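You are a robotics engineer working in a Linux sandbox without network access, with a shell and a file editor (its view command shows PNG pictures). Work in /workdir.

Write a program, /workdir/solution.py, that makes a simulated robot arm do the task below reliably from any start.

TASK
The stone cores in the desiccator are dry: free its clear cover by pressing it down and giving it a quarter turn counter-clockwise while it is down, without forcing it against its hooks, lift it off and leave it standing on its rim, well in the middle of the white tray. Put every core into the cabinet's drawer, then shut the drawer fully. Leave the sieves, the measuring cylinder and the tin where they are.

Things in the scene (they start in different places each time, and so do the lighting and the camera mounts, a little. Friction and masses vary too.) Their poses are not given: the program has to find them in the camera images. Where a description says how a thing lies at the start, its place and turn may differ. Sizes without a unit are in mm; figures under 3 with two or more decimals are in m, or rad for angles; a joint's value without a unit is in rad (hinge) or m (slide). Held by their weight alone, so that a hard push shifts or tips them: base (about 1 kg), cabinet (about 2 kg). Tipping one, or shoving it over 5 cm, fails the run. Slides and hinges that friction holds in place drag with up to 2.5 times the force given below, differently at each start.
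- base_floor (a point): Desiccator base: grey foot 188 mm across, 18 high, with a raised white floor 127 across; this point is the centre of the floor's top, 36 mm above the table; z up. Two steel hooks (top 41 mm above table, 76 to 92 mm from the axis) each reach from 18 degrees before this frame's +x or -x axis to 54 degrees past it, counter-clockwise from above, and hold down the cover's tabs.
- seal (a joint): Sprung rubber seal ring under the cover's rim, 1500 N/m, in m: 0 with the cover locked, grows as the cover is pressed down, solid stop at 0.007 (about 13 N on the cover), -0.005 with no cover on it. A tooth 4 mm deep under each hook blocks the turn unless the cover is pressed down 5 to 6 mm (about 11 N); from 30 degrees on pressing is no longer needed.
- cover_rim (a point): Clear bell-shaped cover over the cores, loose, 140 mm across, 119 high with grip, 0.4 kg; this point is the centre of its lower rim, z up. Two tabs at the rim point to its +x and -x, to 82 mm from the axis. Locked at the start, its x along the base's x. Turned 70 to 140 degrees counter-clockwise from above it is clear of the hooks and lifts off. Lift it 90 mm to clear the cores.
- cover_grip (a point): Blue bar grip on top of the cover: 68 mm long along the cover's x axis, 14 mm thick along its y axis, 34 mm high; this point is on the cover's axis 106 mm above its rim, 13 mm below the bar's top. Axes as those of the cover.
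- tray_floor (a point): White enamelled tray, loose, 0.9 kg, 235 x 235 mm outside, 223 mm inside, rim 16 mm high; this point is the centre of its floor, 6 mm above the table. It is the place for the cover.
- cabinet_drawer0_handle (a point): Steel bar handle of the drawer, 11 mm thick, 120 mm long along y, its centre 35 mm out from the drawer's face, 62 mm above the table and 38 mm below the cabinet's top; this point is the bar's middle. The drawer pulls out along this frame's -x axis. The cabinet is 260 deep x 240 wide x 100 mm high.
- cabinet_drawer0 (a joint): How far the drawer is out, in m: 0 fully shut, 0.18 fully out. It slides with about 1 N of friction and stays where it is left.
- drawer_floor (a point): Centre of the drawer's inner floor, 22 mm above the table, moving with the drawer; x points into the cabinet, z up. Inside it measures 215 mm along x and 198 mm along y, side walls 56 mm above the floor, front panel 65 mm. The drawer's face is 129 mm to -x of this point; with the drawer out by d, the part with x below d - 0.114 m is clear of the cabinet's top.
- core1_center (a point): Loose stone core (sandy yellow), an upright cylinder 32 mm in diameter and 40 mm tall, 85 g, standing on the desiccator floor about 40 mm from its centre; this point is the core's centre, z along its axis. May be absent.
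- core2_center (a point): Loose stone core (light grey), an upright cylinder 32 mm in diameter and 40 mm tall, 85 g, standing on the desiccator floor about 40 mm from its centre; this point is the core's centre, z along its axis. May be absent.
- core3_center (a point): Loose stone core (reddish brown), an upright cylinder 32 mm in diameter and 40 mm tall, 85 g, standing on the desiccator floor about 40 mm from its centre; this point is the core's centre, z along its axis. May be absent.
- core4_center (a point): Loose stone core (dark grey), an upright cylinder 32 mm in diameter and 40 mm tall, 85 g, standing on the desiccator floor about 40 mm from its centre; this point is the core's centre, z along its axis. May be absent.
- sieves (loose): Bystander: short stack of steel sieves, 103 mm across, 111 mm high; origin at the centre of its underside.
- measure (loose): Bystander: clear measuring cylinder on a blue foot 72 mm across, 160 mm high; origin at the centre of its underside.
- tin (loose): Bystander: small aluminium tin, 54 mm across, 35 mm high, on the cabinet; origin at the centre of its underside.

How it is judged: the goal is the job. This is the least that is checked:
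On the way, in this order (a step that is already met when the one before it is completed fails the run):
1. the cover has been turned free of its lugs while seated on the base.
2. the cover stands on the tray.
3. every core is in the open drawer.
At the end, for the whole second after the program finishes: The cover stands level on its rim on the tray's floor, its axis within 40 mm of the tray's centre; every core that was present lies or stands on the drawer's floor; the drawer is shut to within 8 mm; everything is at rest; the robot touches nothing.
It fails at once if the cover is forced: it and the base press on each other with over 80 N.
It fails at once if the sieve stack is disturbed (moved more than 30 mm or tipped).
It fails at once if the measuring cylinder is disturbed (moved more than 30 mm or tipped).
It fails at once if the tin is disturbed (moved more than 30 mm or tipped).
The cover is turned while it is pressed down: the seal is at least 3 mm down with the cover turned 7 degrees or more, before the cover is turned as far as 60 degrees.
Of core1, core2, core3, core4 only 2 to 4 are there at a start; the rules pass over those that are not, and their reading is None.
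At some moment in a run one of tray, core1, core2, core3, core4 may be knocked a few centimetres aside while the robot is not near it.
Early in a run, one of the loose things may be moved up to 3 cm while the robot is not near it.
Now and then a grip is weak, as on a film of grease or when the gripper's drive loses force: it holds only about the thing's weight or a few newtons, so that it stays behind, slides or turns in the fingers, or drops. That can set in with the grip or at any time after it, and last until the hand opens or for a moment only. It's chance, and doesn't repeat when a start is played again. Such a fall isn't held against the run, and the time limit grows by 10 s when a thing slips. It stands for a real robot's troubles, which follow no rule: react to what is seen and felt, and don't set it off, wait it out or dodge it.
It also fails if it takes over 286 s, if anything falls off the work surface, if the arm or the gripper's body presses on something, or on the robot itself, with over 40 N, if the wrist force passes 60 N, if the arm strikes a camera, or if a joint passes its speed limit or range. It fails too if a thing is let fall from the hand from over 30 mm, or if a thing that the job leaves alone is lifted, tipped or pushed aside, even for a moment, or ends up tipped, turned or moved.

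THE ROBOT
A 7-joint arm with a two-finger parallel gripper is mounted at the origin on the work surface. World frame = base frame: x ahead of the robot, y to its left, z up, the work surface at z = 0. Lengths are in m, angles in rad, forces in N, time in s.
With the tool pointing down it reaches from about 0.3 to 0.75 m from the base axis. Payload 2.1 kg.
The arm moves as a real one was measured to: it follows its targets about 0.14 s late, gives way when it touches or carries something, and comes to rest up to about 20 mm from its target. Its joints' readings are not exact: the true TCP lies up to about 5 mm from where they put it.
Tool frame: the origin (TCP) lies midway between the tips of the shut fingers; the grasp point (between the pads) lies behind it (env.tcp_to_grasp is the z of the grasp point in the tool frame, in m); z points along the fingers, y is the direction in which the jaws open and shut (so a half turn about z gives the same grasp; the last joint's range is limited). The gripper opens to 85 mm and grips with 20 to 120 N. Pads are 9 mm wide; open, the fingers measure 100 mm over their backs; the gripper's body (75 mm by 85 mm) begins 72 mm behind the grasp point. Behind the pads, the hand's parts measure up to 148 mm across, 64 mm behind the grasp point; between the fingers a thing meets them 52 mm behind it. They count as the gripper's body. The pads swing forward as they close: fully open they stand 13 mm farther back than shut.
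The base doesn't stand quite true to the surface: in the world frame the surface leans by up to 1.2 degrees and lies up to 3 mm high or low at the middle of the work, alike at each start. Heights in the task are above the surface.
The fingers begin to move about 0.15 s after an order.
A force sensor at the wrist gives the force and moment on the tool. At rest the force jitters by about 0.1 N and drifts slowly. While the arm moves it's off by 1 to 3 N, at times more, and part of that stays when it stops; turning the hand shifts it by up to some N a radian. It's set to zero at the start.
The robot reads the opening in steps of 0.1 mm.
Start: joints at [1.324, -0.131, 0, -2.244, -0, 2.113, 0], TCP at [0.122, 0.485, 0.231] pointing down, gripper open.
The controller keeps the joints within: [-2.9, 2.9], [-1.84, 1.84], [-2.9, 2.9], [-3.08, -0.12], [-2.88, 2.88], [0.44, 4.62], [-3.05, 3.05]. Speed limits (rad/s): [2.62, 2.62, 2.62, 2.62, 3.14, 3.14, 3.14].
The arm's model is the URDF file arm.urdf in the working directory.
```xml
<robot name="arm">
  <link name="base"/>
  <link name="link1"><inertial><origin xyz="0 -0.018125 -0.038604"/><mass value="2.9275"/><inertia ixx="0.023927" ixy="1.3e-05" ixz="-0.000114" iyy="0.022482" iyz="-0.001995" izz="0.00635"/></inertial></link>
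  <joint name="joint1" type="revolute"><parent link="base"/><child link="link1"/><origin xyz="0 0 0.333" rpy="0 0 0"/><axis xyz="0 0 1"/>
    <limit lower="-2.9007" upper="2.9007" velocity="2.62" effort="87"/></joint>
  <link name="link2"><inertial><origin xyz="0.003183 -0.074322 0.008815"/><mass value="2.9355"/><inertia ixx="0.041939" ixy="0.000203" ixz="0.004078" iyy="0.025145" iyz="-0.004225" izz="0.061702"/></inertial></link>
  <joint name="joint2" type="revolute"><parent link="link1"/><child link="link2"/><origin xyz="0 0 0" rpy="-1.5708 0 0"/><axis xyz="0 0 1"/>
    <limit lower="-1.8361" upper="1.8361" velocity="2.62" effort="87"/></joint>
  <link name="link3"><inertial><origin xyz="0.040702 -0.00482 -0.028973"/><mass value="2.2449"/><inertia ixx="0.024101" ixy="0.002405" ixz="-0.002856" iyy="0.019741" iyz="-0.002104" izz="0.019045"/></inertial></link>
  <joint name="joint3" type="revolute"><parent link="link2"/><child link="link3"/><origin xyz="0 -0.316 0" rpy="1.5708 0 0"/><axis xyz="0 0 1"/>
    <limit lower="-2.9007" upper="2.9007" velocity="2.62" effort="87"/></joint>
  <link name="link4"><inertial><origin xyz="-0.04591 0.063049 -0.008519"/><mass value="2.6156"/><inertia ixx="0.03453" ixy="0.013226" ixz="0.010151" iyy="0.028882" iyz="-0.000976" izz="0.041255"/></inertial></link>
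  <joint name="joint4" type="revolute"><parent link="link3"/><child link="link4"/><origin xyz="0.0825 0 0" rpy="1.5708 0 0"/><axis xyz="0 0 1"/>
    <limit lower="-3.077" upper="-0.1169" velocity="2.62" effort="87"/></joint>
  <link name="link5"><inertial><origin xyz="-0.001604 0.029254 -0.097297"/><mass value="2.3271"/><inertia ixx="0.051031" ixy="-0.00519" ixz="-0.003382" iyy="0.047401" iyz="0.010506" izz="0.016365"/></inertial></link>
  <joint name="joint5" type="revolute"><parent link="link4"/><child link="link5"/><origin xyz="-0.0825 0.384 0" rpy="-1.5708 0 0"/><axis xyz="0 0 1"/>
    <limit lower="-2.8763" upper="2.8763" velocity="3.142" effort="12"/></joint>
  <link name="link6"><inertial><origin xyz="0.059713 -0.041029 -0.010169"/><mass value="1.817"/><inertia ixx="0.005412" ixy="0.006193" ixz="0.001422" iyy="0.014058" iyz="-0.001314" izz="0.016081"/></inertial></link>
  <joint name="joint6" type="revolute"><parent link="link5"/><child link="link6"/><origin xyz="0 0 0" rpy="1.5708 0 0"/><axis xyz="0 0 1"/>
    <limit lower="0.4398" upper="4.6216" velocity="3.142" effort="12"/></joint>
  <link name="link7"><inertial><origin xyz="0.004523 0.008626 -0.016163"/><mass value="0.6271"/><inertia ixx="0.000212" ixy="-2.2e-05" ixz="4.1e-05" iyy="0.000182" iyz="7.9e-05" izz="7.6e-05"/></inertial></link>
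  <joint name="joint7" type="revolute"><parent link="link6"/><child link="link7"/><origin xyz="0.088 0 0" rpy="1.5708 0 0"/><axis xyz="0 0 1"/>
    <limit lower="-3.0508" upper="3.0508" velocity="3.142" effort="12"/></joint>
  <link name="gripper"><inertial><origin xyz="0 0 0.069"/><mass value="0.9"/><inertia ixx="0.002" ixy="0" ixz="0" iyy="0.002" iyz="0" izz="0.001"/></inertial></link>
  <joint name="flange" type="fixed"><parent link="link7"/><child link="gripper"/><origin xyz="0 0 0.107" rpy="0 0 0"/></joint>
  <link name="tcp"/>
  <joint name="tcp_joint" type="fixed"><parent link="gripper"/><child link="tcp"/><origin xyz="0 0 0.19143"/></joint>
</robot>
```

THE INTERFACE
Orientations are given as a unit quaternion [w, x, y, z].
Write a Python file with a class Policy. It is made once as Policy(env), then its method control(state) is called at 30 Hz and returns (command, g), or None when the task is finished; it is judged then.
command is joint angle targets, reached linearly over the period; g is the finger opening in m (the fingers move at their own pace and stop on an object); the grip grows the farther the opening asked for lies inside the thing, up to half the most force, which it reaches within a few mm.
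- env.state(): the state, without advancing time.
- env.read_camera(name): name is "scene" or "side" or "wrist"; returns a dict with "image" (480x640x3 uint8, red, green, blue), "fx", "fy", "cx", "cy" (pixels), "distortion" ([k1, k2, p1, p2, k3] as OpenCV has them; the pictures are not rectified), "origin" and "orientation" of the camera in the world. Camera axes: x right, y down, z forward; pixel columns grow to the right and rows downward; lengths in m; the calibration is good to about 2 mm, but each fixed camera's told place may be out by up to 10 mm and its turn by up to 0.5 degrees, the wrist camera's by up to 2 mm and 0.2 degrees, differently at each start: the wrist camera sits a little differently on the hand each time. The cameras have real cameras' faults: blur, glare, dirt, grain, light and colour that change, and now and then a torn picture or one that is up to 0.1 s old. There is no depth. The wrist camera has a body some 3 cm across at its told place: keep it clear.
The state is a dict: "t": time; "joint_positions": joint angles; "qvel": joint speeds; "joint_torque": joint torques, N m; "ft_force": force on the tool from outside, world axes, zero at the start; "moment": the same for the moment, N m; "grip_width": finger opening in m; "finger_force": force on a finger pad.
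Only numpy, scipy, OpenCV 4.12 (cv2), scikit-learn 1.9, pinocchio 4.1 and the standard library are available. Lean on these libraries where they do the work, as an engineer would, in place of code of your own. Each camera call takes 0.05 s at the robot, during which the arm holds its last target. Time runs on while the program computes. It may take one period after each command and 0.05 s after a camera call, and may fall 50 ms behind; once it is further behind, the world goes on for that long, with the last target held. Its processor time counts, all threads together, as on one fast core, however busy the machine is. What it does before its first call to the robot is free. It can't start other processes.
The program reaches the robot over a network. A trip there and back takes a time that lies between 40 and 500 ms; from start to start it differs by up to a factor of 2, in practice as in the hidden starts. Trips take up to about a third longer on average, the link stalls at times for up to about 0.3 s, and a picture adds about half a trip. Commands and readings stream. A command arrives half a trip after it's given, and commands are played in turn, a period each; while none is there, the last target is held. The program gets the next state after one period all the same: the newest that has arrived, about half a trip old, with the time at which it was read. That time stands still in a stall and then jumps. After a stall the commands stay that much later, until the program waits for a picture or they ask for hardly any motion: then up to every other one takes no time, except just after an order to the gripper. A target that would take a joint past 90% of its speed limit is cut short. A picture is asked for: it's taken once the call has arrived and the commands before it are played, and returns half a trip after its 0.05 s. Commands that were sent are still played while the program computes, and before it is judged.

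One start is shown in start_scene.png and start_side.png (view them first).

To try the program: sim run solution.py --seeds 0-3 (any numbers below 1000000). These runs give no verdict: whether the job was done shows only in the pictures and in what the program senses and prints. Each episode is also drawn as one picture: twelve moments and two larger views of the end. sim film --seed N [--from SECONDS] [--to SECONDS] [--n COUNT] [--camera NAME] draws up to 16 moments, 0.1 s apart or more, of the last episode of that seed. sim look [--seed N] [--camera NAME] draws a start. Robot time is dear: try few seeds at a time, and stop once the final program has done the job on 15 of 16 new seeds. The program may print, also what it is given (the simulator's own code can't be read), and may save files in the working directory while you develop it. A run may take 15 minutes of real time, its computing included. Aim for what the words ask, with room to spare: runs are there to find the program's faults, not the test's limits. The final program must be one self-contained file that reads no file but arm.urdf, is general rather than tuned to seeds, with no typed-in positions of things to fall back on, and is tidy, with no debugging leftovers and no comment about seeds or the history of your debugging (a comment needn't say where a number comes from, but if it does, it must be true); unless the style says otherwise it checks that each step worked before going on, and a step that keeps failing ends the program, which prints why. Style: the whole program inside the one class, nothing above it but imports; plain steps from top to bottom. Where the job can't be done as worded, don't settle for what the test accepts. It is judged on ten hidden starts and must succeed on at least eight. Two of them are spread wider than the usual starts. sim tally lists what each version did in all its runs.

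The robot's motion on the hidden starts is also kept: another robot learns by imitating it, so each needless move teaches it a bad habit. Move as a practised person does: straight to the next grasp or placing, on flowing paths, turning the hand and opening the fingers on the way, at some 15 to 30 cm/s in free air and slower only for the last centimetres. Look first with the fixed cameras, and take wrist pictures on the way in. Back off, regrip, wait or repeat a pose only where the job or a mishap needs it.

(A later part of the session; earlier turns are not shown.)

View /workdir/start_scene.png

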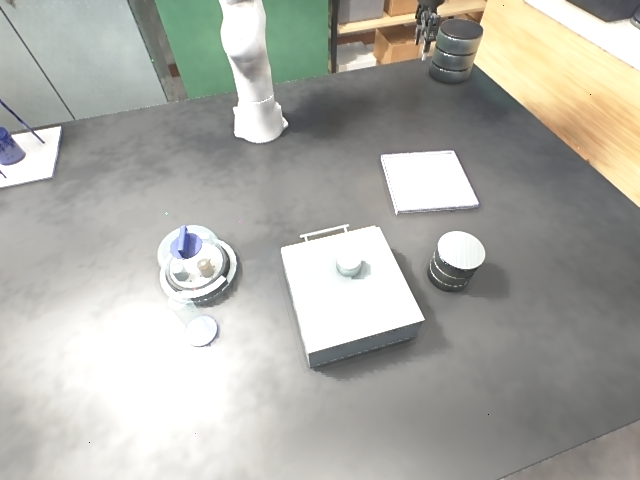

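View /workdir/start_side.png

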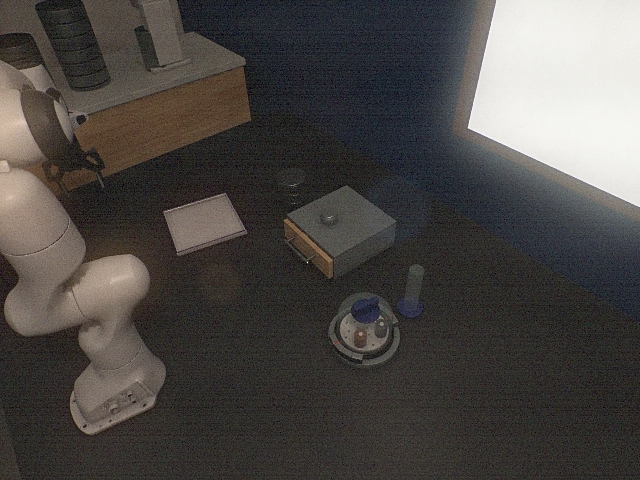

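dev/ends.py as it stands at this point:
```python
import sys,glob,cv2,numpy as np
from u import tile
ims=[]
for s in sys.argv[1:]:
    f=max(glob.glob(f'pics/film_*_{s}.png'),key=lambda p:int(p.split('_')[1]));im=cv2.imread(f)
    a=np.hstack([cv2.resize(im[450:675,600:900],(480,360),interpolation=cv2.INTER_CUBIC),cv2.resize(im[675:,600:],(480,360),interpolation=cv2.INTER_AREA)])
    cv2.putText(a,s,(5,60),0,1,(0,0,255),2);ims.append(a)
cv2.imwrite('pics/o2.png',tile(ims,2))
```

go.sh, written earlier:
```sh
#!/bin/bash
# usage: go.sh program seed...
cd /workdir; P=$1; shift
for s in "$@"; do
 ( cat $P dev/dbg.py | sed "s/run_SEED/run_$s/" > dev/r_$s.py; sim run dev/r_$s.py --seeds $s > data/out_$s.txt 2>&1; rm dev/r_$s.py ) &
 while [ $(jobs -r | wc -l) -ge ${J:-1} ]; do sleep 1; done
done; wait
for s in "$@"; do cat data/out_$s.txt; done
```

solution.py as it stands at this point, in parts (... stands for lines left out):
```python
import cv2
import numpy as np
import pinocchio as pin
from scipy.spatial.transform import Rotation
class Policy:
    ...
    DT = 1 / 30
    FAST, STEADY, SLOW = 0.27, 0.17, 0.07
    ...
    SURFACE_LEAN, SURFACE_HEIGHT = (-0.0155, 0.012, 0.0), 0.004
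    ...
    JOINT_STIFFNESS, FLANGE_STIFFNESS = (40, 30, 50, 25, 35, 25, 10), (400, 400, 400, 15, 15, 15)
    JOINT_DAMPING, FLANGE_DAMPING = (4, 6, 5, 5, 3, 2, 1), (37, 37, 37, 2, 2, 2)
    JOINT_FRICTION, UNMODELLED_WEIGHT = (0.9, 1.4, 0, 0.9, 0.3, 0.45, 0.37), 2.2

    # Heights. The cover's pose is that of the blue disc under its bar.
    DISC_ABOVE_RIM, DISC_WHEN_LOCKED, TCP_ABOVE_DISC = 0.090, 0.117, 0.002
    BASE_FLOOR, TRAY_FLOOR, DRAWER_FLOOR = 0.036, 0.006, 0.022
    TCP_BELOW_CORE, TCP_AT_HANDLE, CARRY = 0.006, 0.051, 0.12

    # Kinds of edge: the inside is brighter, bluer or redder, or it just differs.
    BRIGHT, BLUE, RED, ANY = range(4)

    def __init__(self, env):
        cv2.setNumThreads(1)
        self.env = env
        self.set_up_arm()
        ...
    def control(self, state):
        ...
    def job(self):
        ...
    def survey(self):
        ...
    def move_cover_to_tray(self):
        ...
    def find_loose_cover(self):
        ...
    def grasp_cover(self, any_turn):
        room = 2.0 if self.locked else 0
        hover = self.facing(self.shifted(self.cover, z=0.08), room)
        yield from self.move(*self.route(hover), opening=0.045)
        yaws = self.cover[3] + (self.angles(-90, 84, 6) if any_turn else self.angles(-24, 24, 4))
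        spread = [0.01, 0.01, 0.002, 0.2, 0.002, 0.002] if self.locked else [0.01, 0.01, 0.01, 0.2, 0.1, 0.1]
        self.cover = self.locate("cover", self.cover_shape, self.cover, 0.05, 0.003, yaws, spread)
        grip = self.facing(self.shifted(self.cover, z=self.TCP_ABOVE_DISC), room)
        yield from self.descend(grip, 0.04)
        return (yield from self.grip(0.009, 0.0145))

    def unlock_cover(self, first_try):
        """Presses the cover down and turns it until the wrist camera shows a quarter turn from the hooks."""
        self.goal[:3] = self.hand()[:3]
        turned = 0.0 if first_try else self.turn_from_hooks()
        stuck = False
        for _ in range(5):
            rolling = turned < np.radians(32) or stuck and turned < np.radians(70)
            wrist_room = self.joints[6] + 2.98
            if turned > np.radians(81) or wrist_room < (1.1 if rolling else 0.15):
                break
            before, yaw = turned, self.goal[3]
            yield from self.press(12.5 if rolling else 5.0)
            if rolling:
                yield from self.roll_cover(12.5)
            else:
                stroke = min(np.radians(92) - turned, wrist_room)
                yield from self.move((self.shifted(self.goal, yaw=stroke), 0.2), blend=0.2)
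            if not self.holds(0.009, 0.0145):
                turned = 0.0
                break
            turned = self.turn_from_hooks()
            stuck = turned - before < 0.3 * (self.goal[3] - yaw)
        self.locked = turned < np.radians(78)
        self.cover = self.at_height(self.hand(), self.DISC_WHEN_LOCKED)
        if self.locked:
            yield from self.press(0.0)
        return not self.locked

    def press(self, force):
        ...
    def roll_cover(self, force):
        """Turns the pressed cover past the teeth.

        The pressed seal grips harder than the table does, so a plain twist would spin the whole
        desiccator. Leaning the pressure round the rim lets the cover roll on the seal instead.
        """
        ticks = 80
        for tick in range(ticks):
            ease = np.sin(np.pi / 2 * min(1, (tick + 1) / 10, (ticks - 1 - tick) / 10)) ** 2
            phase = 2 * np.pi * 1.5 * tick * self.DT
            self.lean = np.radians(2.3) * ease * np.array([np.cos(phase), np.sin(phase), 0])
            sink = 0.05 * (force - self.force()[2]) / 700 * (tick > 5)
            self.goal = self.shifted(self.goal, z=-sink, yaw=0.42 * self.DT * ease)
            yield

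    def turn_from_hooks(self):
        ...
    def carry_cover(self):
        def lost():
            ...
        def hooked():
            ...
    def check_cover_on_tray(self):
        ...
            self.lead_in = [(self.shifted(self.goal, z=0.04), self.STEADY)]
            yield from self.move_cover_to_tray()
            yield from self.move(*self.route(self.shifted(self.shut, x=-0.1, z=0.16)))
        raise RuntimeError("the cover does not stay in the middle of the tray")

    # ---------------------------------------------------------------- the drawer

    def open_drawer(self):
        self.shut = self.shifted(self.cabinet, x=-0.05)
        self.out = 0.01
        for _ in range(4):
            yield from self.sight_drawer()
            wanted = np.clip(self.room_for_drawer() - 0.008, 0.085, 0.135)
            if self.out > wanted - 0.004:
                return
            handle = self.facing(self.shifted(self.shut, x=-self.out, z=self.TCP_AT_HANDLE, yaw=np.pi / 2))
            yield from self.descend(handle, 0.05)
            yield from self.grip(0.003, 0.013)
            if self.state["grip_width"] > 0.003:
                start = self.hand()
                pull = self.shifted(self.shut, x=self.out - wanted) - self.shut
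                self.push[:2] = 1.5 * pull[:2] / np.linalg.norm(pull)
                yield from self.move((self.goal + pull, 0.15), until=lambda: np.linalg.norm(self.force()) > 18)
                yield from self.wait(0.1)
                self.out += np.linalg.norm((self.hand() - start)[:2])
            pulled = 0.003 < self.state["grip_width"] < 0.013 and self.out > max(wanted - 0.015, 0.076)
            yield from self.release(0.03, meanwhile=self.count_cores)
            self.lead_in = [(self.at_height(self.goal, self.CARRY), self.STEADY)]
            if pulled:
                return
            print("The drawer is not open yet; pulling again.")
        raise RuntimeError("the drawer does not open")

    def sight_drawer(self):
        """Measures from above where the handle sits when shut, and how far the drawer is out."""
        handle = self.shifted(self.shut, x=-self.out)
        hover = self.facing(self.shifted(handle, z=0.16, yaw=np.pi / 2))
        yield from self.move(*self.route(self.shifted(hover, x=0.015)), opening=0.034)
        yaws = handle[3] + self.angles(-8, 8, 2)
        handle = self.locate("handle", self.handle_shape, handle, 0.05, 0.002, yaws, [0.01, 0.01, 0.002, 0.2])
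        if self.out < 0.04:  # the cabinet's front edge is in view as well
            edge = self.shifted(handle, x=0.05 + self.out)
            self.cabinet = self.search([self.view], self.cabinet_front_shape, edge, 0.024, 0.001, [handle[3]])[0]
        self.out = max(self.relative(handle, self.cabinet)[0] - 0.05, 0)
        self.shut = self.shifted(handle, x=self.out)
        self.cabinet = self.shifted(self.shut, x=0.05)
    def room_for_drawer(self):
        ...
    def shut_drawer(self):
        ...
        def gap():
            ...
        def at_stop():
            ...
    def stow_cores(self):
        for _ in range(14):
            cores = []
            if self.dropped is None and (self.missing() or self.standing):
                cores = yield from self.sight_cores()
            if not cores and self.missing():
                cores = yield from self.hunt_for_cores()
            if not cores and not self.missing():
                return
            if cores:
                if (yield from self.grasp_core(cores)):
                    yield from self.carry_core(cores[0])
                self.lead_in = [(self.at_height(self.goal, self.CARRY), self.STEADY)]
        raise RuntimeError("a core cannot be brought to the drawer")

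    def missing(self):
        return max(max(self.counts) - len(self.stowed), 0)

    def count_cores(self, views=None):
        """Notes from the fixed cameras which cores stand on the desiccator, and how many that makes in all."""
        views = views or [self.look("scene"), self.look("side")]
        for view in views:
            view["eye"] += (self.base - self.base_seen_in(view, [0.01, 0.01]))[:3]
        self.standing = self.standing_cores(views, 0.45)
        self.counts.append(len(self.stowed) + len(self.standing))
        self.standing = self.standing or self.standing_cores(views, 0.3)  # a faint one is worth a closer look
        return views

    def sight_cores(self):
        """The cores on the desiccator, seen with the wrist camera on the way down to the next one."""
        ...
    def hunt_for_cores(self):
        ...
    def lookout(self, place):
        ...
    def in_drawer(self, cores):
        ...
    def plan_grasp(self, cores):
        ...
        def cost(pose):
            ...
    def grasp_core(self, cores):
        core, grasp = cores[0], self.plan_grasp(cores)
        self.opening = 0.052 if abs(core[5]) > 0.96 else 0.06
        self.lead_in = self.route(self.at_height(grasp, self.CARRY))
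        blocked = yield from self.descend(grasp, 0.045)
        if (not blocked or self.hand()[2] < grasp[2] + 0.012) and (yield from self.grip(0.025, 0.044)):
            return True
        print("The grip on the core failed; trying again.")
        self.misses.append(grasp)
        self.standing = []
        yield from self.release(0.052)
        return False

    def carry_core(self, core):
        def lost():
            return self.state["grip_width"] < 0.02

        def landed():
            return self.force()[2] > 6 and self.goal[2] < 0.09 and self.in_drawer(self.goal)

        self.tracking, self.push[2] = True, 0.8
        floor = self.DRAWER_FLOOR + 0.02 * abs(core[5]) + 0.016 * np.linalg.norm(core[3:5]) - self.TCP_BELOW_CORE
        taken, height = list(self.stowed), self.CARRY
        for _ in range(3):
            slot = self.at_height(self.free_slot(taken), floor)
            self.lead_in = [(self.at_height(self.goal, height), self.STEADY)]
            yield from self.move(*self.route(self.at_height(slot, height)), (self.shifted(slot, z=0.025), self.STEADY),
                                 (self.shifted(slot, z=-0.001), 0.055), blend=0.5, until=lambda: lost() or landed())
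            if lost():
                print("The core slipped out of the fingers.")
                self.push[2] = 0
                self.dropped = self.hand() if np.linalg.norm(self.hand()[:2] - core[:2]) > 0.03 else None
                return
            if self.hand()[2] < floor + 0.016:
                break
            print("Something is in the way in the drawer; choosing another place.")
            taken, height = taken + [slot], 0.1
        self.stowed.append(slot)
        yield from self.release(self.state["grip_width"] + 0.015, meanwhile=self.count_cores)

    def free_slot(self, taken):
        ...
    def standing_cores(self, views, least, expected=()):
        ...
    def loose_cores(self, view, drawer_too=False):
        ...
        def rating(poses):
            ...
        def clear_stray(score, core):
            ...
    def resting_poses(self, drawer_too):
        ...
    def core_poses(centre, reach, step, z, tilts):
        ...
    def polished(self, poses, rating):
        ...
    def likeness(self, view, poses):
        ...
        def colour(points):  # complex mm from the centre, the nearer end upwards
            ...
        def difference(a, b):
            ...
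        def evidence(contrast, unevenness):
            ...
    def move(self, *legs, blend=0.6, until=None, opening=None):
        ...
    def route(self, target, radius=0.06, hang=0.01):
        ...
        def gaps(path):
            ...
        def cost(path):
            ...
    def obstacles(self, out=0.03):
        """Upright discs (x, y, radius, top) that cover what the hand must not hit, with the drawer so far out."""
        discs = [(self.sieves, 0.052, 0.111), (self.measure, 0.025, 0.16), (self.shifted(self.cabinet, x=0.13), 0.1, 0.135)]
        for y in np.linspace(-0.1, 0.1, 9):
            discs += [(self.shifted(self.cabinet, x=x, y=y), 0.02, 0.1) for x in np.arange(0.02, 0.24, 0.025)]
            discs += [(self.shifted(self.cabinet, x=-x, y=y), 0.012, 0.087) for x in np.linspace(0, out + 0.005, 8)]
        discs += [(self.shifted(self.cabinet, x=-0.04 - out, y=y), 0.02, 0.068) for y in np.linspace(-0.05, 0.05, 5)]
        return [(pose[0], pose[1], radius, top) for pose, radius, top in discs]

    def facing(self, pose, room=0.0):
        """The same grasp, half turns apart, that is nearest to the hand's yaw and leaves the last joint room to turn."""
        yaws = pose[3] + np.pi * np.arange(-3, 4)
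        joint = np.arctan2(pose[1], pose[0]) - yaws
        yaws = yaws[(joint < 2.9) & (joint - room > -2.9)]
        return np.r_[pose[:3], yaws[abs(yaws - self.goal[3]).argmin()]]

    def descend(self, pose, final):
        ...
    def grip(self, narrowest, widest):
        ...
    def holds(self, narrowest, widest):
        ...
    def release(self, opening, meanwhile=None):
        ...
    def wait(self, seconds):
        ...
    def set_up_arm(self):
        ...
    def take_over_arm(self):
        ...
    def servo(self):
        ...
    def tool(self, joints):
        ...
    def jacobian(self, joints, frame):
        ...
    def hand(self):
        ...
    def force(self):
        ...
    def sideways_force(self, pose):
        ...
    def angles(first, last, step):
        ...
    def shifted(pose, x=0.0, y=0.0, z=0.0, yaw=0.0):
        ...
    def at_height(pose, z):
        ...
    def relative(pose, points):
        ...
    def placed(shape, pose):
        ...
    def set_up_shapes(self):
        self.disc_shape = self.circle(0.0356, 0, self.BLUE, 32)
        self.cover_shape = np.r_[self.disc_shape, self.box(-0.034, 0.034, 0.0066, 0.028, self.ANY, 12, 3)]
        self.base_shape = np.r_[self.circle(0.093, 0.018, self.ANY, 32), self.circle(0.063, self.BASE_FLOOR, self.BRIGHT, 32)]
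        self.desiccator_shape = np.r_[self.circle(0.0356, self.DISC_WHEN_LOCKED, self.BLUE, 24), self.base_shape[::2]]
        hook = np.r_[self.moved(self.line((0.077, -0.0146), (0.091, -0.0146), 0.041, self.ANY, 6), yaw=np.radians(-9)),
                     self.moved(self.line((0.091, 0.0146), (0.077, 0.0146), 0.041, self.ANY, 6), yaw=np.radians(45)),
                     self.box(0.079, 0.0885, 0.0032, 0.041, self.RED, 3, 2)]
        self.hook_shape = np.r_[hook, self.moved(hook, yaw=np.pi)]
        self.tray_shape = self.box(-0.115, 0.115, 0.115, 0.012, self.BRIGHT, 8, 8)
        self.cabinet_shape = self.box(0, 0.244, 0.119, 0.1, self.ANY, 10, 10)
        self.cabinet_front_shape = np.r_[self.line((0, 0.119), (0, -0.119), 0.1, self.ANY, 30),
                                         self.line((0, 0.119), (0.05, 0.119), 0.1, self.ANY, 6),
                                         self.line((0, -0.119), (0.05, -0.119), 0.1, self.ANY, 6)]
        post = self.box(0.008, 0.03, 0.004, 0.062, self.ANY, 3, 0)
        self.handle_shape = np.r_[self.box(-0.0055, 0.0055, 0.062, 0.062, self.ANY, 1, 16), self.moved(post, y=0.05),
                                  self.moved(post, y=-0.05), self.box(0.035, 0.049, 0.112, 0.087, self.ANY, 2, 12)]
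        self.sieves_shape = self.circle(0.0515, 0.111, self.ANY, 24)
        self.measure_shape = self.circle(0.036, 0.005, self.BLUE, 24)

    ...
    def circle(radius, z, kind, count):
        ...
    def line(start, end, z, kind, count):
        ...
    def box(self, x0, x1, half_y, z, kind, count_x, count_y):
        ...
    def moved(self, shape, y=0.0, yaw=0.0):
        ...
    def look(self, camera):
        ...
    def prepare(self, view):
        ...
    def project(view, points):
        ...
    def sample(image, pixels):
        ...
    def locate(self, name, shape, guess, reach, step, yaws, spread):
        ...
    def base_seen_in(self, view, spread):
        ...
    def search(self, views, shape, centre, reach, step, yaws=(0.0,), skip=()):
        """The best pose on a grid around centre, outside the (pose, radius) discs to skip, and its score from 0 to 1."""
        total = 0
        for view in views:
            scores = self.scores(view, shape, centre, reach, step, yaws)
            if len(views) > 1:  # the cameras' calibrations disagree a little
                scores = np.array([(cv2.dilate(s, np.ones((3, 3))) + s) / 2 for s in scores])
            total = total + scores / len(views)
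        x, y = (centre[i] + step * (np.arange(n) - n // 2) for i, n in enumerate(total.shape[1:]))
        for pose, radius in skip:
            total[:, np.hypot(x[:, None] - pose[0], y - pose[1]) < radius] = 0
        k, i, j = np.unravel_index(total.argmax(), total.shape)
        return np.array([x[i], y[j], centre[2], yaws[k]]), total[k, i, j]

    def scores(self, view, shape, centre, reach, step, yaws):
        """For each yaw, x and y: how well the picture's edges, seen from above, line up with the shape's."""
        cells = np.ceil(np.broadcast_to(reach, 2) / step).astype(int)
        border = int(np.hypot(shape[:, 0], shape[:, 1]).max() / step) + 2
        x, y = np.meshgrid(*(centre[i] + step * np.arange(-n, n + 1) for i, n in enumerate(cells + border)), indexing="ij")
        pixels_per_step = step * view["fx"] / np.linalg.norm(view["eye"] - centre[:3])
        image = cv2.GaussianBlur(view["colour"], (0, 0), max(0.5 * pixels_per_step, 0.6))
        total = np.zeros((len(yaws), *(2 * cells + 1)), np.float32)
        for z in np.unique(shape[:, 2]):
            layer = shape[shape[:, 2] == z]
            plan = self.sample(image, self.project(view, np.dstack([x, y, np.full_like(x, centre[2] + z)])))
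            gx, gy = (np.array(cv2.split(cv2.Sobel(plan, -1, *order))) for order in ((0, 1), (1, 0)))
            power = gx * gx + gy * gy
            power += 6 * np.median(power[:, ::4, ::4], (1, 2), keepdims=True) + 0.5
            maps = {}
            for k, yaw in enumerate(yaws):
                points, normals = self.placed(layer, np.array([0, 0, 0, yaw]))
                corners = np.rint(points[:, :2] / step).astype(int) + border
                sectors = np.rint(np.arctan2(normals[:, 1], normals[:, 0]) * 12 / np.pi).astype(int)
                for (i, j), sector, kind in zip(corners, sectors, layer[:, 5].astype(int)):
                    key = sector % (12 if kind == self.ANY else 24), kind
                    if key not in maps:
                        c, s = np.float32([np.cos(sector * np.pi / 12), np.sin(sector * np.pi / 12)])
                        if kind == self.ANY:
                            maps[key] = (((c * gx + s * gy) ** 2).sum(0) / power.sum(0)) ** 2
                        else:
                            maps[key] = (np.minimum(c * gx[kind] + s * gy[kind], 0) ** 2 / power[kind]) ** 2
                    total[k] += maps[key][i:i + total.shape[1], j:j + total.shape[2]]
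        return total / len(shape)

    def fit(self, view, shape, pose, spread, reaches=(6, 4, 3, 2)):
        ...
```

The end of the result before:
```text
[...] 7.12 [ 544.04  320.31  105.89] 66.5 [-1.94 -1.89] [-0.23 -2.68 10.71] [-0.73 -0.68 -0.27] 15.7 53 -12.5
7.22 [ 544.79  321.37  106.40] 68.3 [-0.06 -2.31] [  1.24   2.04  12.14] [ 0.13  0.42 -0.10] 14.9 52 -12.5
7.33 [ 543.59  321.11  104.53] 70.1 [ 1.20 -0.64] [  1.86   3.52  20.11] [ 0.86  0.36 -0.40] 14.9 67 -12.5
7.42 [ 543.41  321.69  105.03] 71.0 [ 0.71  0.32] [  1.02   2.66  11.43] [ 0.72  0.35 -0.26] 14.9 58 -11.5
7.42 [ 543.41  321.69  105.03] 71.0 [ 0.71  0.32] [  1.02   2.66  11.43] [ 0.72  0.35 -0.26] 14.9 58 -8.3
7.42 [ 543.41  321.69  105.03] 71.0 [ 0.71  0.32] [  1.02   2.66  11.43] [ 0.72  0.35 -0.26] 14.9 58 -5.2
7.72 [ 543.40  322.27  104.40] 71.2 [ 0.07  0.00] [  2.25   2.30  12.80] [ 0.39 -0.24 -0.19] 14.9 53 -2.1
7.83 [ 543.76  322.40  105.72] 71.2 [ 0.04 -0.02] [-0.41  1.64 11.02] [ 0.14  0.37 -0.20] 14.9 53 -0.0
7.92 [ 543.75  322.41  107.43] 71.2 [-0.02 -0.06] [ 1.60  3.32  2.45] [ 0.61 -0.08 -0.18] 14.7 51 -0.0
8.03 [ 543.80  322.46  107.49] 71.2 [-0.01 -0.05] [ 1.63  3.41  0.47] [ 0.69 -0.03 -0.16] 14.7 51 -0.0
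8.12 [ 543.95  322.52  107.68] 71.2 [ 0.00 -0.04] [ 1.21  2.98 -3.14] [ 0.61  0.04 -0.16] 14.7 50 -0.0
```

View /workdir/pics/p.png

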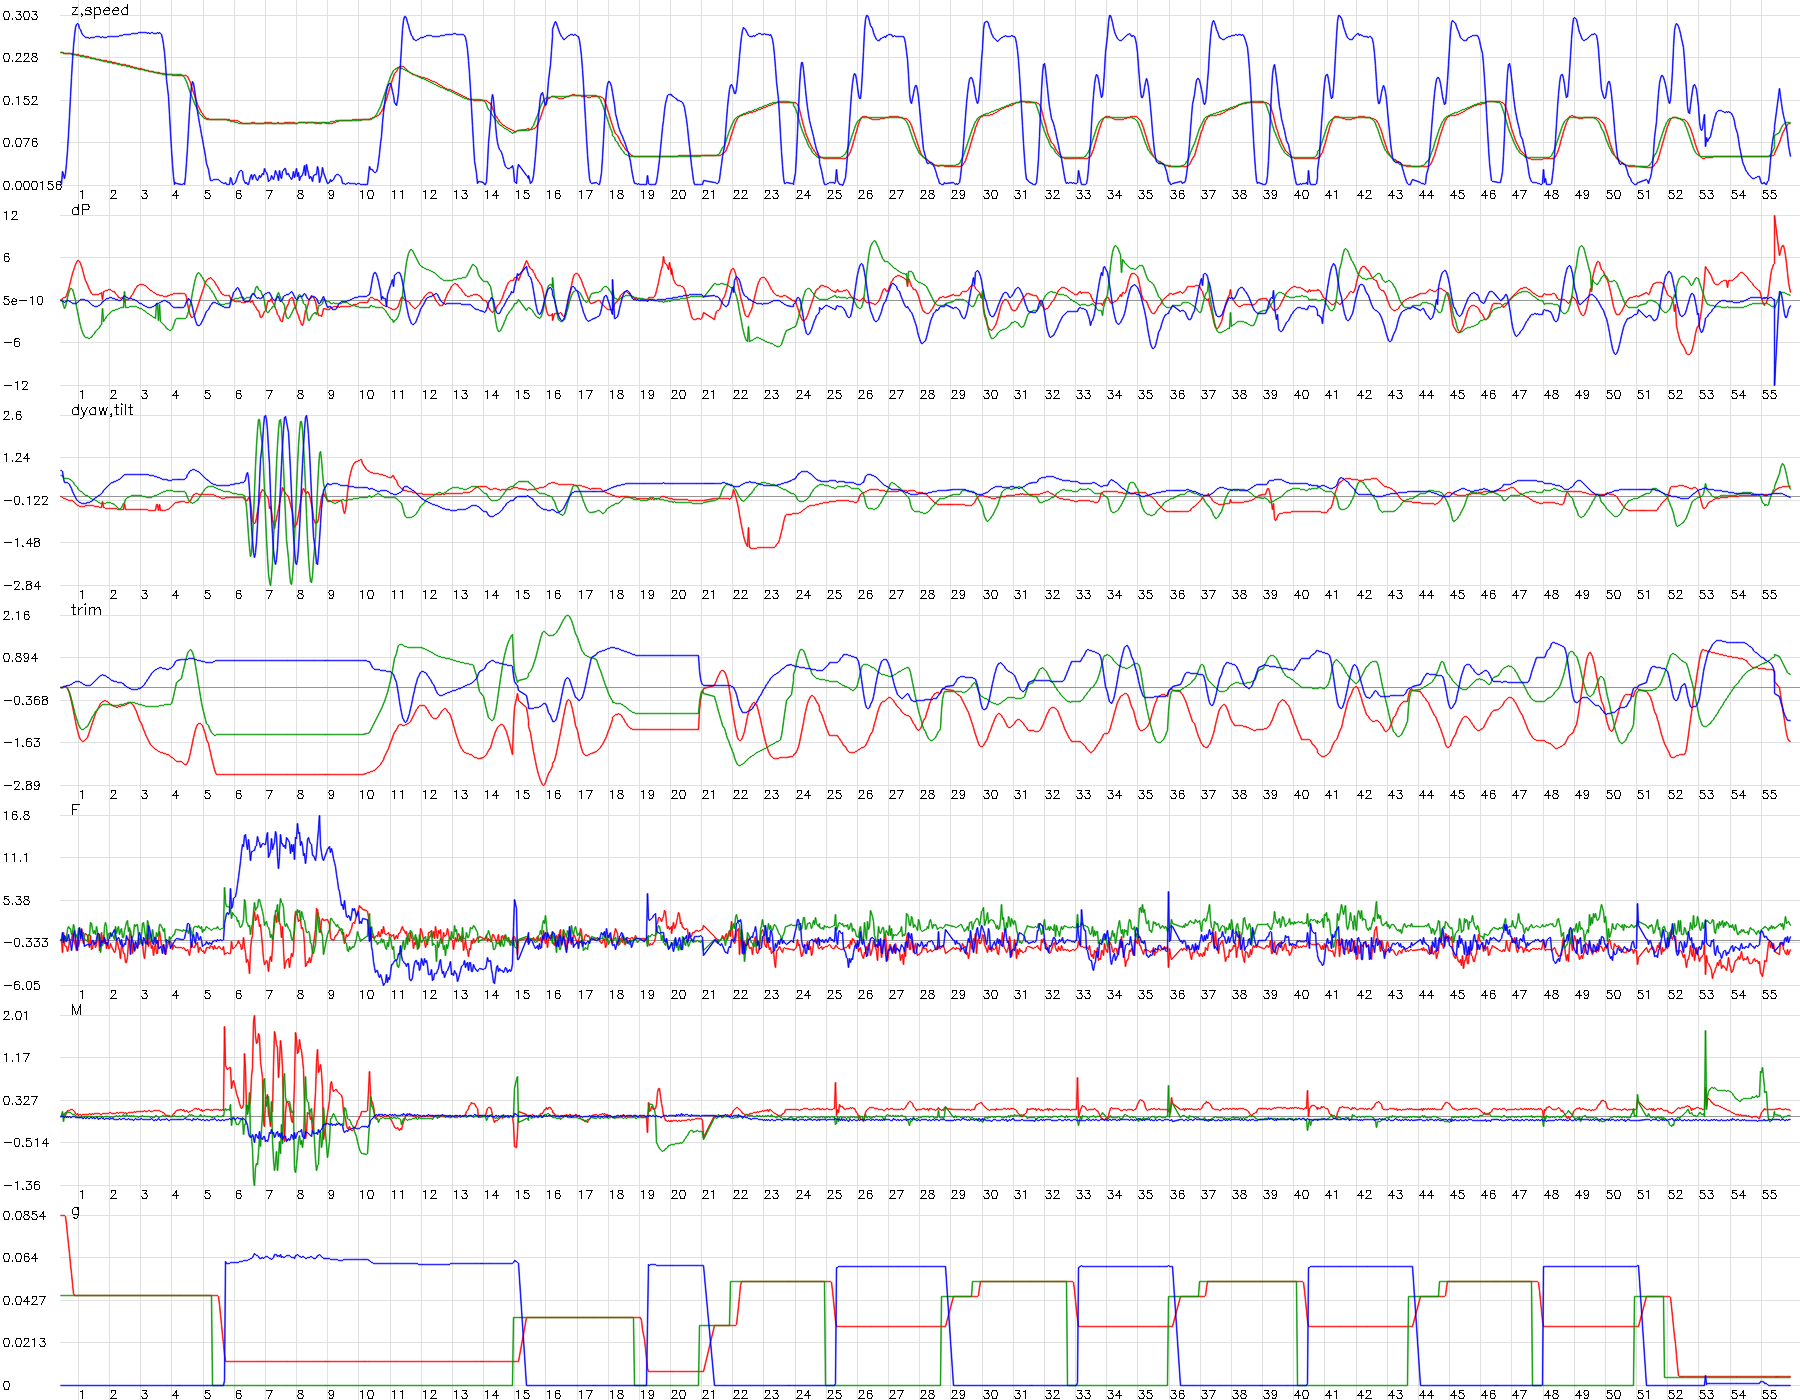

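```bash
cd /workdir && python - <<'E'
s=open('solution.py').read()
def rep(a,b):
    global s
    assert s.count(a)==1,(a,s.count(a)); s=s.replace(a,b)
rep('''        ticks = 80
        for tick in range(ticks):
            ease = np.sin(np.pi / 2 * min(1, (tick + 1) / 10, (ticks - 1 - tick) / 10)) ** 2
''','''        tick, last = 0, 80
        while tick < last:
            tick += 1
            if not self.holds(*self.BAR_WIDTH):
                last = min(last, tick + 10)
            ease = np.sin(np.pi / 2 * min(1, tick / 10, (last - tick) / 10)) ** 2
''')
rep("self.grip(0.009, 0.0145)","self.grip(*self.BAR_WIDTH)")
rep("self.holds(0.009, 0.0145)","self.holds(*self.BAR_WIDTH)")
rep("self.grip(0.025, 0.044)","self.grip(*self.CORE_WIDTH)")
rep('''            yield from self.grip(0.003, 0.013)
            if self.state["grip_width"] > 0.003:
''','''            yield from self.grip(*self.HANDLE_WIDTH)
            if on_handle():
''')
rep('pulled = 0.003 < self.state["grip_width"] < 0.013 and','pulled = on_handle() and')
rep('''    def open_drawer(self):
''','''    def open_drawer(self):
        def on_handle():
            return self.HANDLE_WIDTH[0] < self.state["grip_width"] < self.HANDLE_WIDTH[1]

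''')
rep('''    # Kinds of edge''','''    # Finger openings that mean a sound grip.
    BAR_WIDTH, HANDLE_WIDTH, CORE_WIDTH = (0.009, 0.0145), (0.003, 0.013), (0.025, 0.044)

    # Kinds of edge''')
rep('''        discs = [(self.sieves, 0.052, 0.111), (self.measure, 0.025, 0.16), (self.shifted(self.cabinet, x=0.13), 0.1, 0.135)]
''','''        around_tin = self.shifted(self.cabinet, x=0.13)
        discs = [(self.sieves, 0.052, 0.111), (self.measure, 0.025, 0.16), (around_tin, 0.1, 0.135)]
''')
rep('"""The same grasp, half turns apart, that is nearest to the hand\'s yaw and leaves the last joint room to turn."""','"""The same grasp, half turns apart, nearest to the hand\'s yaw that leaves the last joint room to turn."""')
rep('''np.r_[self.circle(0.093, 0.018, self.ANY, 32), self.circle(0.063, self.BASE_FLOOR, self.BRIGHT, 32)]''','''np.r_[self.circle(0.093, 0.018, self.ANY, 32),
                                self.circle(0.063, self.BASE_FLOOR, self.BRIGHT, 32)]''')
rep("outside the (pose, radius) discs to skip, and its score from 0 to 1.","outside the (pose, radius) discs to skip, and its score up to 1.")
rep('''        x, y = np.meshgrid(*(centre[i] + step * np.arange(-n, n + 1) for i, n in enumerate(cells + border)), indexing="ij")
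''','''        lines = [centre[i] + step * np.arange(-n, n + 1) for i, n in enumerate(cells + border)]
        x, y = np.meshgrid(*lines, indexing="ij")
''')
open('solution.py','w').write(s)
E
cat > dev/mis.py <<'E'
_Q=Policy
class Policy(_Q):
    _t=0;_s=0;_h=0;_p=0
    def locate(self,name,*a):
        r=super().locate(name,*a)
        if name=='tray':
            self._t+=1
            if self._t==1: r=r+[.025,.02,0,0]
        return r
    def free_slot(self,taken):
        self._s+=1
        return super().free_slot([] if self._s==2 else taken)
    def move(self,*legs,until=None,**k):
        if len(legs)==1 and legs[0][1]==.15 and not self._h:
            self._h=1;g=super().move(*legs,until=until,**k)
            for i,_ in enumerate(g):
                if i==18: self.opening=.06
                yield
            return False
        if until and until.__name__=='at_stop' and not self._p:
            self._p=1
            return (yield from super().move(*legs[:-2],until=until,**k))
        return (yield from super().move(*legs,until=until,**k))
E
cat solution.py dev/mis.py > dev/t.py; J=2 dev/go.sh dev/t.py 52 56 | grep -v -E "peaks|printed|1 run|standing"; sim tally | tail -3; python dev/ends.py 52 56
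```

View /workdir/pics/o2.png

```text
seed 52: ran (58.53 s, 0.33 s of it while the program computed)
    4.4 cover [ 0.4184 -0.2562  0.1156 -0.597 ] moved [-0.0096 -0.0042 -0.0014  0.0139] score 0.63 1
    5.9 grip True 11.7 61 [ 1.2 -0.7 -1.5 -3.3] [0.3 1.4 2.8]
    9.1 turned 44
    10.4 turned 94
    13.9 tray [ 0.5253  0.2688  0.0008 -0.0049] moved [ 0.0133  0.0108  0.0008 -0.0049] score 0.87 1
    15.0 release 11.7 61 [0.5258 0.269  0.0959 1.5062] [0.5 0.2 7.7 5.2] [-0.5 -1.   5.1]
    17.6 handle [ 0.5029 -0.0423 -0.0014 -0.0739] moved [-0.0093 -0.0045 -0.0014 -0.0041] score 0.81 1
    out 0.0077 room 0.202
    19.3 grip True 6.8 60 [ 0.4  0.1 -1.5 -3. ] [-0.7  0.1  2.9]
    20.8 release 60.0 1 [ 0.3727 -0.0322  0.0475  1.494 ] [-3.3  0.7 -2.  -2.9] [ 1.3 -0.1 -1.6]
    The drawer is not open yet; pulling again.
    22.5 handle [ 0.3848 -0.0298 -0.0012 -0.0737] moved [0.0126 0.0029 0.0003 0.0002] score 0.74 1
    out 0.1264 room 0.202
    24.3 grip True 7.0 60 [ 0.6  0.2 -2.5 -2. ] [-1.5  0.   4.3]
    25.0 release 7.0 60 [ 0.3754 -0.0289  0.0474  1.4952] [-0.8  0.3 -2.4 -2. ] [ 1.8  0.8 -2. ]
    29.0 grip True 29.2 59 [ 0.7 -0.1 -0.6  2.9] [-0.2  0.1 -0.6]
    31.7 release 29.2 60 [ 0.5194  0.0046  0.0335 -0.0828] [ 0.5 -0.9 -1.5 -9.1] [-0.2 -0.2 -0.9]
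    36.2 grip True 29.2 59 [ 1.8  0.3 -1.7 -1.9] [ 0.1 -0.3 -0.9]
    Something is in the way in the drawer; choosing another place.
    Something is in the way in the drawer; choosing another place.
    Something is in the way in the drawer; choosing another place.
    38.5 release 29.2 60 [ 0.527   0.0077  0.0719 -0.0758] [ 8.1  2.2 13.3 -2.1] [-0.7  1.1  6.6]
    44.2 handle [ 0.4933 -0.0384 -0.0009 -0.0753] moved [ 0.0009 -0.0007  0.0002 -0.0016] score 0.67 1
    The drawer is still 17 mm out; pushing again.
    out after shut 0.0006
    The cover is off the tray's middle; setting it down again.
    50.1 cover [0.5454 0.2673 0.0934 1.5076] moved [-0.0014 -0.0077 -0.0034  0.0014] score 0.54 1
    51.6 grip True 11.8 61 [ 1.   0.9 -0.5  7.9] [1.  0.  1.6]
    53.2 tray [ 0.5197  0.2476  0.0008 -0.0021] moved [-0.0026 -0.0092 -0.      0.0029] score 0.73 1
    54.2 release 11.8 62 [ 0.5211  0.2476  0.095  -1.6432] [1.4 0.  1.7 2.9] [0.5 0.2 7. ]
    cover off [ 7. -6.] tray moved [0. 9.] 0.92 0.82
    cover off [-53.  -6.] tray moved [21. 15.] 0.57 0.22
    Done: the cover is on the tray and 2 cores are in the shut drawer.
    shut [ 0.5107 -0.0397 -0.0009 -0.0753] [ 0.41   -0.0333  0.1588 -0.0625] [2, 2, 2, 2, 2, 2, 2, 2, 2, 2, 2]
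seed 52 drawn, picture: /workdir/pics/film_118_52.png
seed 56: ran (64.2 s, 0.6 s of it while the program computed)
    2.8 cover [0.539  0.323  0.1155 0.2683] moved [-0.009  -0.001  -0.0015  0.0065] score 0.71 1
    4.3 grip True 11.7 61 [ 1.2  0.1 -0.  -0.1] [-1.6  0.2  3.2]
    7.8 turned 41
    9.1 turned 94
    13.1 tray [ 0.5096 -0.3271  0.0013  1.5   ] moved [0.0036 0.0449 0.0013 0.0165] score 0.55 1
    14.2 release 11.7 62 [ 0.5105 -0.3275  0.0967  1.6355] [ 1.  -0.4  3.6 -5.1] [ 0.7 -0.2  5.6]
    17.1 handle [ 0.5827  0.0394 -0.0009  0.079 ] moved [-0.0075 -0.0044 -0.0009  0.0092] score 0.79 1
    out 0.0049 room 0.279
    18.8 grip True 6.7 60 [ 0.9  0.2 -0.8  3.6] [-0.2  0.1  2.2]
    20.4 release 60.0 1 [0.4501 0.03   0.0476 1.6505] [-2.9  0.9 -2.5  0.7] [ 1.8 -0.4 -1.7]
    The drawer is not open yet; pulling again.
    22.0 handle [ 0.4606  0.0278 -0.0008  0.0776] moved [ 0.0114 -0.001   0.0001 -0.0014] score 0.67 1
    out 0.1275 room 0.279
    23.7 grip True 6.8 60 [ 0.9 -0.3 -2.3 -0.9] [-0.9 -0.1  3.9]
    24.5 release 6.8 60 [0.4534 0.027  0.0481 1.6474] [ 0.3 -0.3 -2.1 -1. ] [ 2.3 -0.9 -1.7]
    28.7 grip True 29.1 60 [ 0.6  0.5 -0.4 -3.9] [-0.4  0.   5.7]
    31.7 release 29.1 59 [ 0.5968 -0.0069  0.0339  0.0818] [ 0.4 -0.1 -1.1  4.2] [ 0.3  0.5 -0.7]
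    36.3 grip True 29.1 60 [0.7 0.5 0.4 3.1] [-0.2 -0.1  5.1]
    Something is in the way in the drawer; choosing another place.
    Something is in the way in the drawer; choosing another place.
    Something is in the way in the drawer; choosing another place.
    39.0 release 29.1 60 [ 0.6036 -0.0067  0.0746  0.0806] [ 7.3  0.1 12.8  3. ] [ 0.4 -0.3  9.8]
    44.5 handle [ 0.5699  0.0428 -0.0002  0.0743] moved [ 0.0012  0.0065  0.0005 -0.0033] score 0.73 1
    The drawer is still 22 mm out; pushing again.
    out after shut 0.0009
    The cover is off the tray's middle; setting it down again.
    50.8 cover [ 0.5104 -0.3305  0.0938  1.5718] moved [-0.0061  0.0031 -0.0035 -0.0637] score 0.67 1
    52.3 grip True 11.7 62 [ 1.  -0.8 -0.3 -4.4] [0.9 0.  2.8]
    The cover did not reach the tray; fetching it again.
    53.1 release 0.0 0 [ 0.5131 -0.334   0.1555  1.566 ] [ 1.7 -2.8  6.2 -5.9] [1.2 1.1 3. ]
    LOOSE COVER [ 0.5131 -0.334   0.092   1.5719] [0.52, 0.73, 0.81]
    55.6 cover [ 0.5112 -0.3338  0.0931  1.5523] moved [-0.0018  0.0002  0.0011 -0.0196] score 0.64 1
    57.1 grip True 11.8 61 [ 0.8 -1.1 -0.5 -1.7] [0.4 0.1 2.1]
    58.6 tray [ 0.4846 -0.3472  0.0012  1.5001] moved [-0.007   0.0009 -0.0001  0.0001] score 0.75 1
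    59.6 release 11.8 61 [ 0.4848 -0.3472  0.0948  1.6433] [ 0.3  0.   1.3 -1.8] [0.9 1.1 5.6]
    cover off [6. 3.] tray moved [6. 0.] 0.86 0.67
    cover off [-6. -3.] tray moved [ 6. -3.] 0.94 0.85
    Done: the cover is on the tray and 2 cores are in the shut drawer.
    shut [ 0.5918  0.0444 -0.0002  0.0743] [0.4929 0.0402 0.1594 0.0686] [2, 2, 1, 2, 2, 2, 2, 2, 2, 2, 2]
seed 56 drawn, picture: /workdir/pics/film_117_56.png
version 93, dev/r_52.py: 1 runs, on seeds 52; peak wrist force 26 N, highest fall 3 mm, largest shift of a thing to be left alone 3 mm
version 94, dev/r_56.py: 1 runs, on seeds 56; peak wrist force 23 N, highest fall 4 mm, largest shift of a thing to be left alone 3 mm
The program as it stands hasn't run.
```

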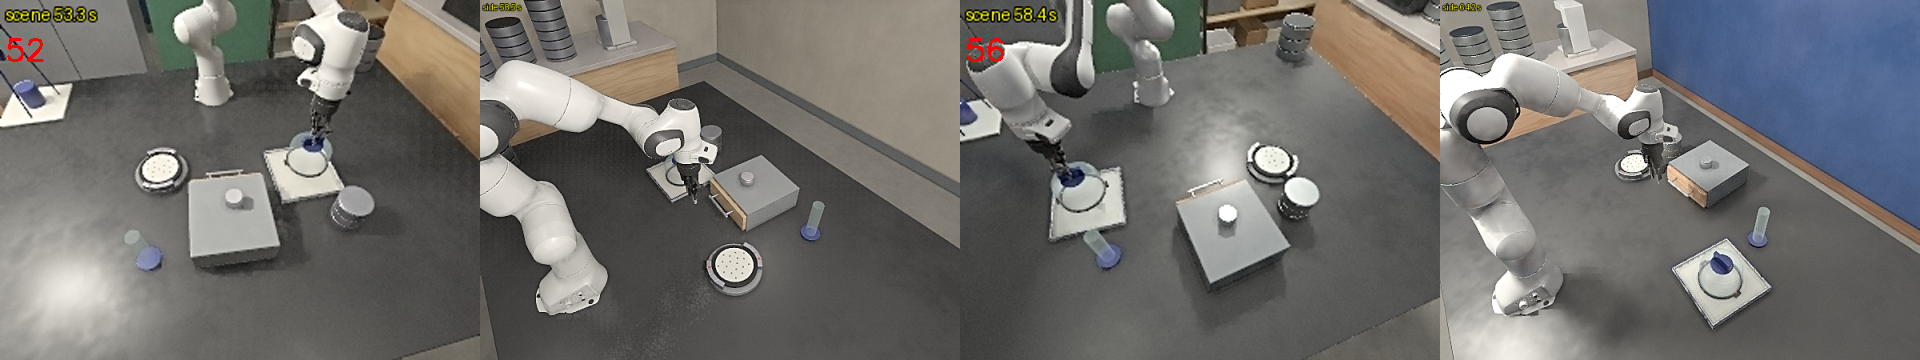

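```bash
cd /workdir && python - <<'E'
s=open('solution.py').read()
def rep(a,b):
    global s
    assert s.count(a)==1,(a,s.count(a)); s=s.replace(a,b)
a=s.index("        taken, height = list(self.stowed), self.CARRY"); b=s.index("        self.stowed.append(slot)")
s=s[:a]+'''        self.lead_in = [(self.at_height(self.goal, self.CARRY), self.STEADY)]
        taken, height = list(self.stowed), self.CARRY
        for allowance in (0.016, 0.016, 0.026):  # stopping high everywhere means the core has slid down the fingers
            slot = self.at_height(self.free_slot(taken), floor)
            yield from self.move(*self.route(self.at_height(slot, height)), (self.shifted(slot, z=0.025), self.STEADY),
                                 (self.shifted(slot, z=-0.001), 0.055), blend=0.5, until=lambda: lost() or landed())
            if lost():
                print("The core slipped out of the fingers.")
                self.push[2] = 0
                self.dropped = self.hand() if np.linalg.norm(self.hand()[:2] - core[:2]) > 0.03 else None
                return
            if self.hand()[2] < floor + allowance:
                break
            print("Something is in the way in the drawer; choosing another place.")
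            taken, height = taken + [slot], 0.095
            yield from self.move((self.at_height(self.goal, height), self.STEADY), blend=0.3)
        else:
            raise RuntimeError("there is no free place in the drawer")
'''+s[b:]
rep('''            if self.out > wanted - 0.004:
''','''            enough = max(wanted - 0.015, 0.076)
            if self.out > enough:
''')
rep("self.out > max(wanted - 0.015, 0.076)\n","self.out > enough\n")
rep('''(self.goal + pull, 0.15), until=lambda: np.linalg.norm(self.force()) > 18)''','''(self.goal + pull, 0.15),
                                     until=lambda: np.linalg.norm(self.force()) > 18 or not on_handle())''')
open('solution.py','w').write(s)
E
sed -i 's/if self._t==1: r=r+\[.025,.02,0,0\]/pass/; s/_p=0$/_p=1/; s/if i==18/if i==10/' dev/mis.py; cat solution.py dev/mis.py > dev/t.py; J=2 dev/go.sh dev/t.py 50 | grep -v -E "peaks|printed|1 run|standing"; sim tally | tail -2; sim film --seed 50 --from 30 --to 62 --n 12 --camera wrist
```

```text
seed 50: ran (65.86 s, 0.21 s of it while the program computed)
    2.3 cover [0.4191 0.3826 0.1167 0.5743] moved [-0.0029  0.0046 -0.0003  0.0507] score 0.64 1
    3.8 grip True 11.5 61 [ 1.1 -0.  -0.3 -1.2] [-1.7 -0.1  3.6]
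    7.1 turned 46
    8.4 turned 92
    12.3 tray [ 0.3776 -0.2867  0.0022  0.5333] moved [0.0276 0.0133 0.0022 0.0097] score 0.67 1
    13.4 release 11.5 62 [ 0.3775 -0.2866  0.0975  1.4962] [-0.1  0.1  3.6 -4.8] [1.3 1.2 6. ]
    15.8 handle [ 0.4872 -0.0799 -0.0011 -0.0314] moved [ 0.0051 -0.0061 -0.0011  0.0384] score 0.63 1
    out 0.0060 room 0.064
    17.5 grip True 6.8 60 [ 1.  -0.3 -1.3  3.1] [-0.3 -0.   3.3]
    18.3 release 45.3 0 [ 0.4268 -0.076   0.0487  1.5376] [-3.9  2.1 -1.2 -1.8] [-1.3  0.1 -0.2]
    The drawer is not open yet; pulling again.
    19.9 handle [ 0.4361 -0.0821 -0.0019 -0.0316] moved [ 0.0104 -0.0042 -0.0008 -0.0002] score 0.59 1
    out 0.0571 room 0.062
    21.7 grip True 7.0 60 [ 0.9  0.3 -2.2 -0. ] [-0.7  1.7  3.5]
    22.6 release 7.0 60 [ 0.4126 -0.0809  0.047   1.5367] [ 4.4  0.4 -2.1 -2.4] [ 4.1  0.1 -3.3]
    27.5 grip True 29.1 59 [ 0.1  0.8 -0.2  2.4] [-0.1 -0.3 -0.5]
    The core slipped out of the fingers.
    30.6 grip True 29.1 59 [ 0.7  0.6 -0.9  7.7] [-0.2 -0.1 -0.8]
    34.1 release 28.7 60 [ 0.5138 -0.1299  0.0407 -0.0308] [-0.9 -0.2  1.7  0.9] [0.1 0.1 0.7]
    39.4 grip True 29.1 60 [ 0.5  0.4 -0.3  5.5] [-0.5 -0.2  5.7]
    42.9 release 29.1 62 [ 0.4904 -0.0979  0.036  -0.0307] [0.1 0.9 0.3 1. ] [-5.7  2.1 19.6]
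    47.8 grip True 29.1 59 [ 1.2 -0.7 -0.4  2.5] [-0.1 -0.1 -0.5]
    51.1 release 29.1 62 [ 0.5167 -0.0702  0.0348 -0.0316] [ 0.  -0.6 -0.2  0.1] [-4.6  1.9 17.6]
    56.2 grip True 29.1 59 [ 0.8 -0.1 -0.2  6.6] [-0.  -0.1 -0.7]
    59.5 release 29.1 60 [ 0.4933 -0.038   0.0352 -0.031 ] [1.1 0.8 0.2 0.7] [-0.8  0.3  1.4]
    out after shut 0.0003
    cover off [6. 0.] tray moved [-18.  -3.] 0.86 0.71
    cover off [-6. -3.] tray moved [-9. -9.] 0.93 0.85
    Done: the cover is on the tray and 4 cores are in the shut drawer.
    shut [ 0.4932 -0.0839 -0.0019 -0.0316] [ 0.4365 -0.0818  0.1086 -0.032 ] [2, 2, 2, 4, 4, 4, 4, 4, 4, 4, 4, 4, 4, 4, 4]
seed 50 drawn, picture: /workdir/pics/film_119_50.png
version 95, dev/r_50.py: 1 runs, on seeds 50; peak wrist force 16 N, highest fall 0 mm, largest shift of a thing to be left alone 0 mm
The program as it stands hasn't run.
picture: /workdir/pics/part_1_50.png
```

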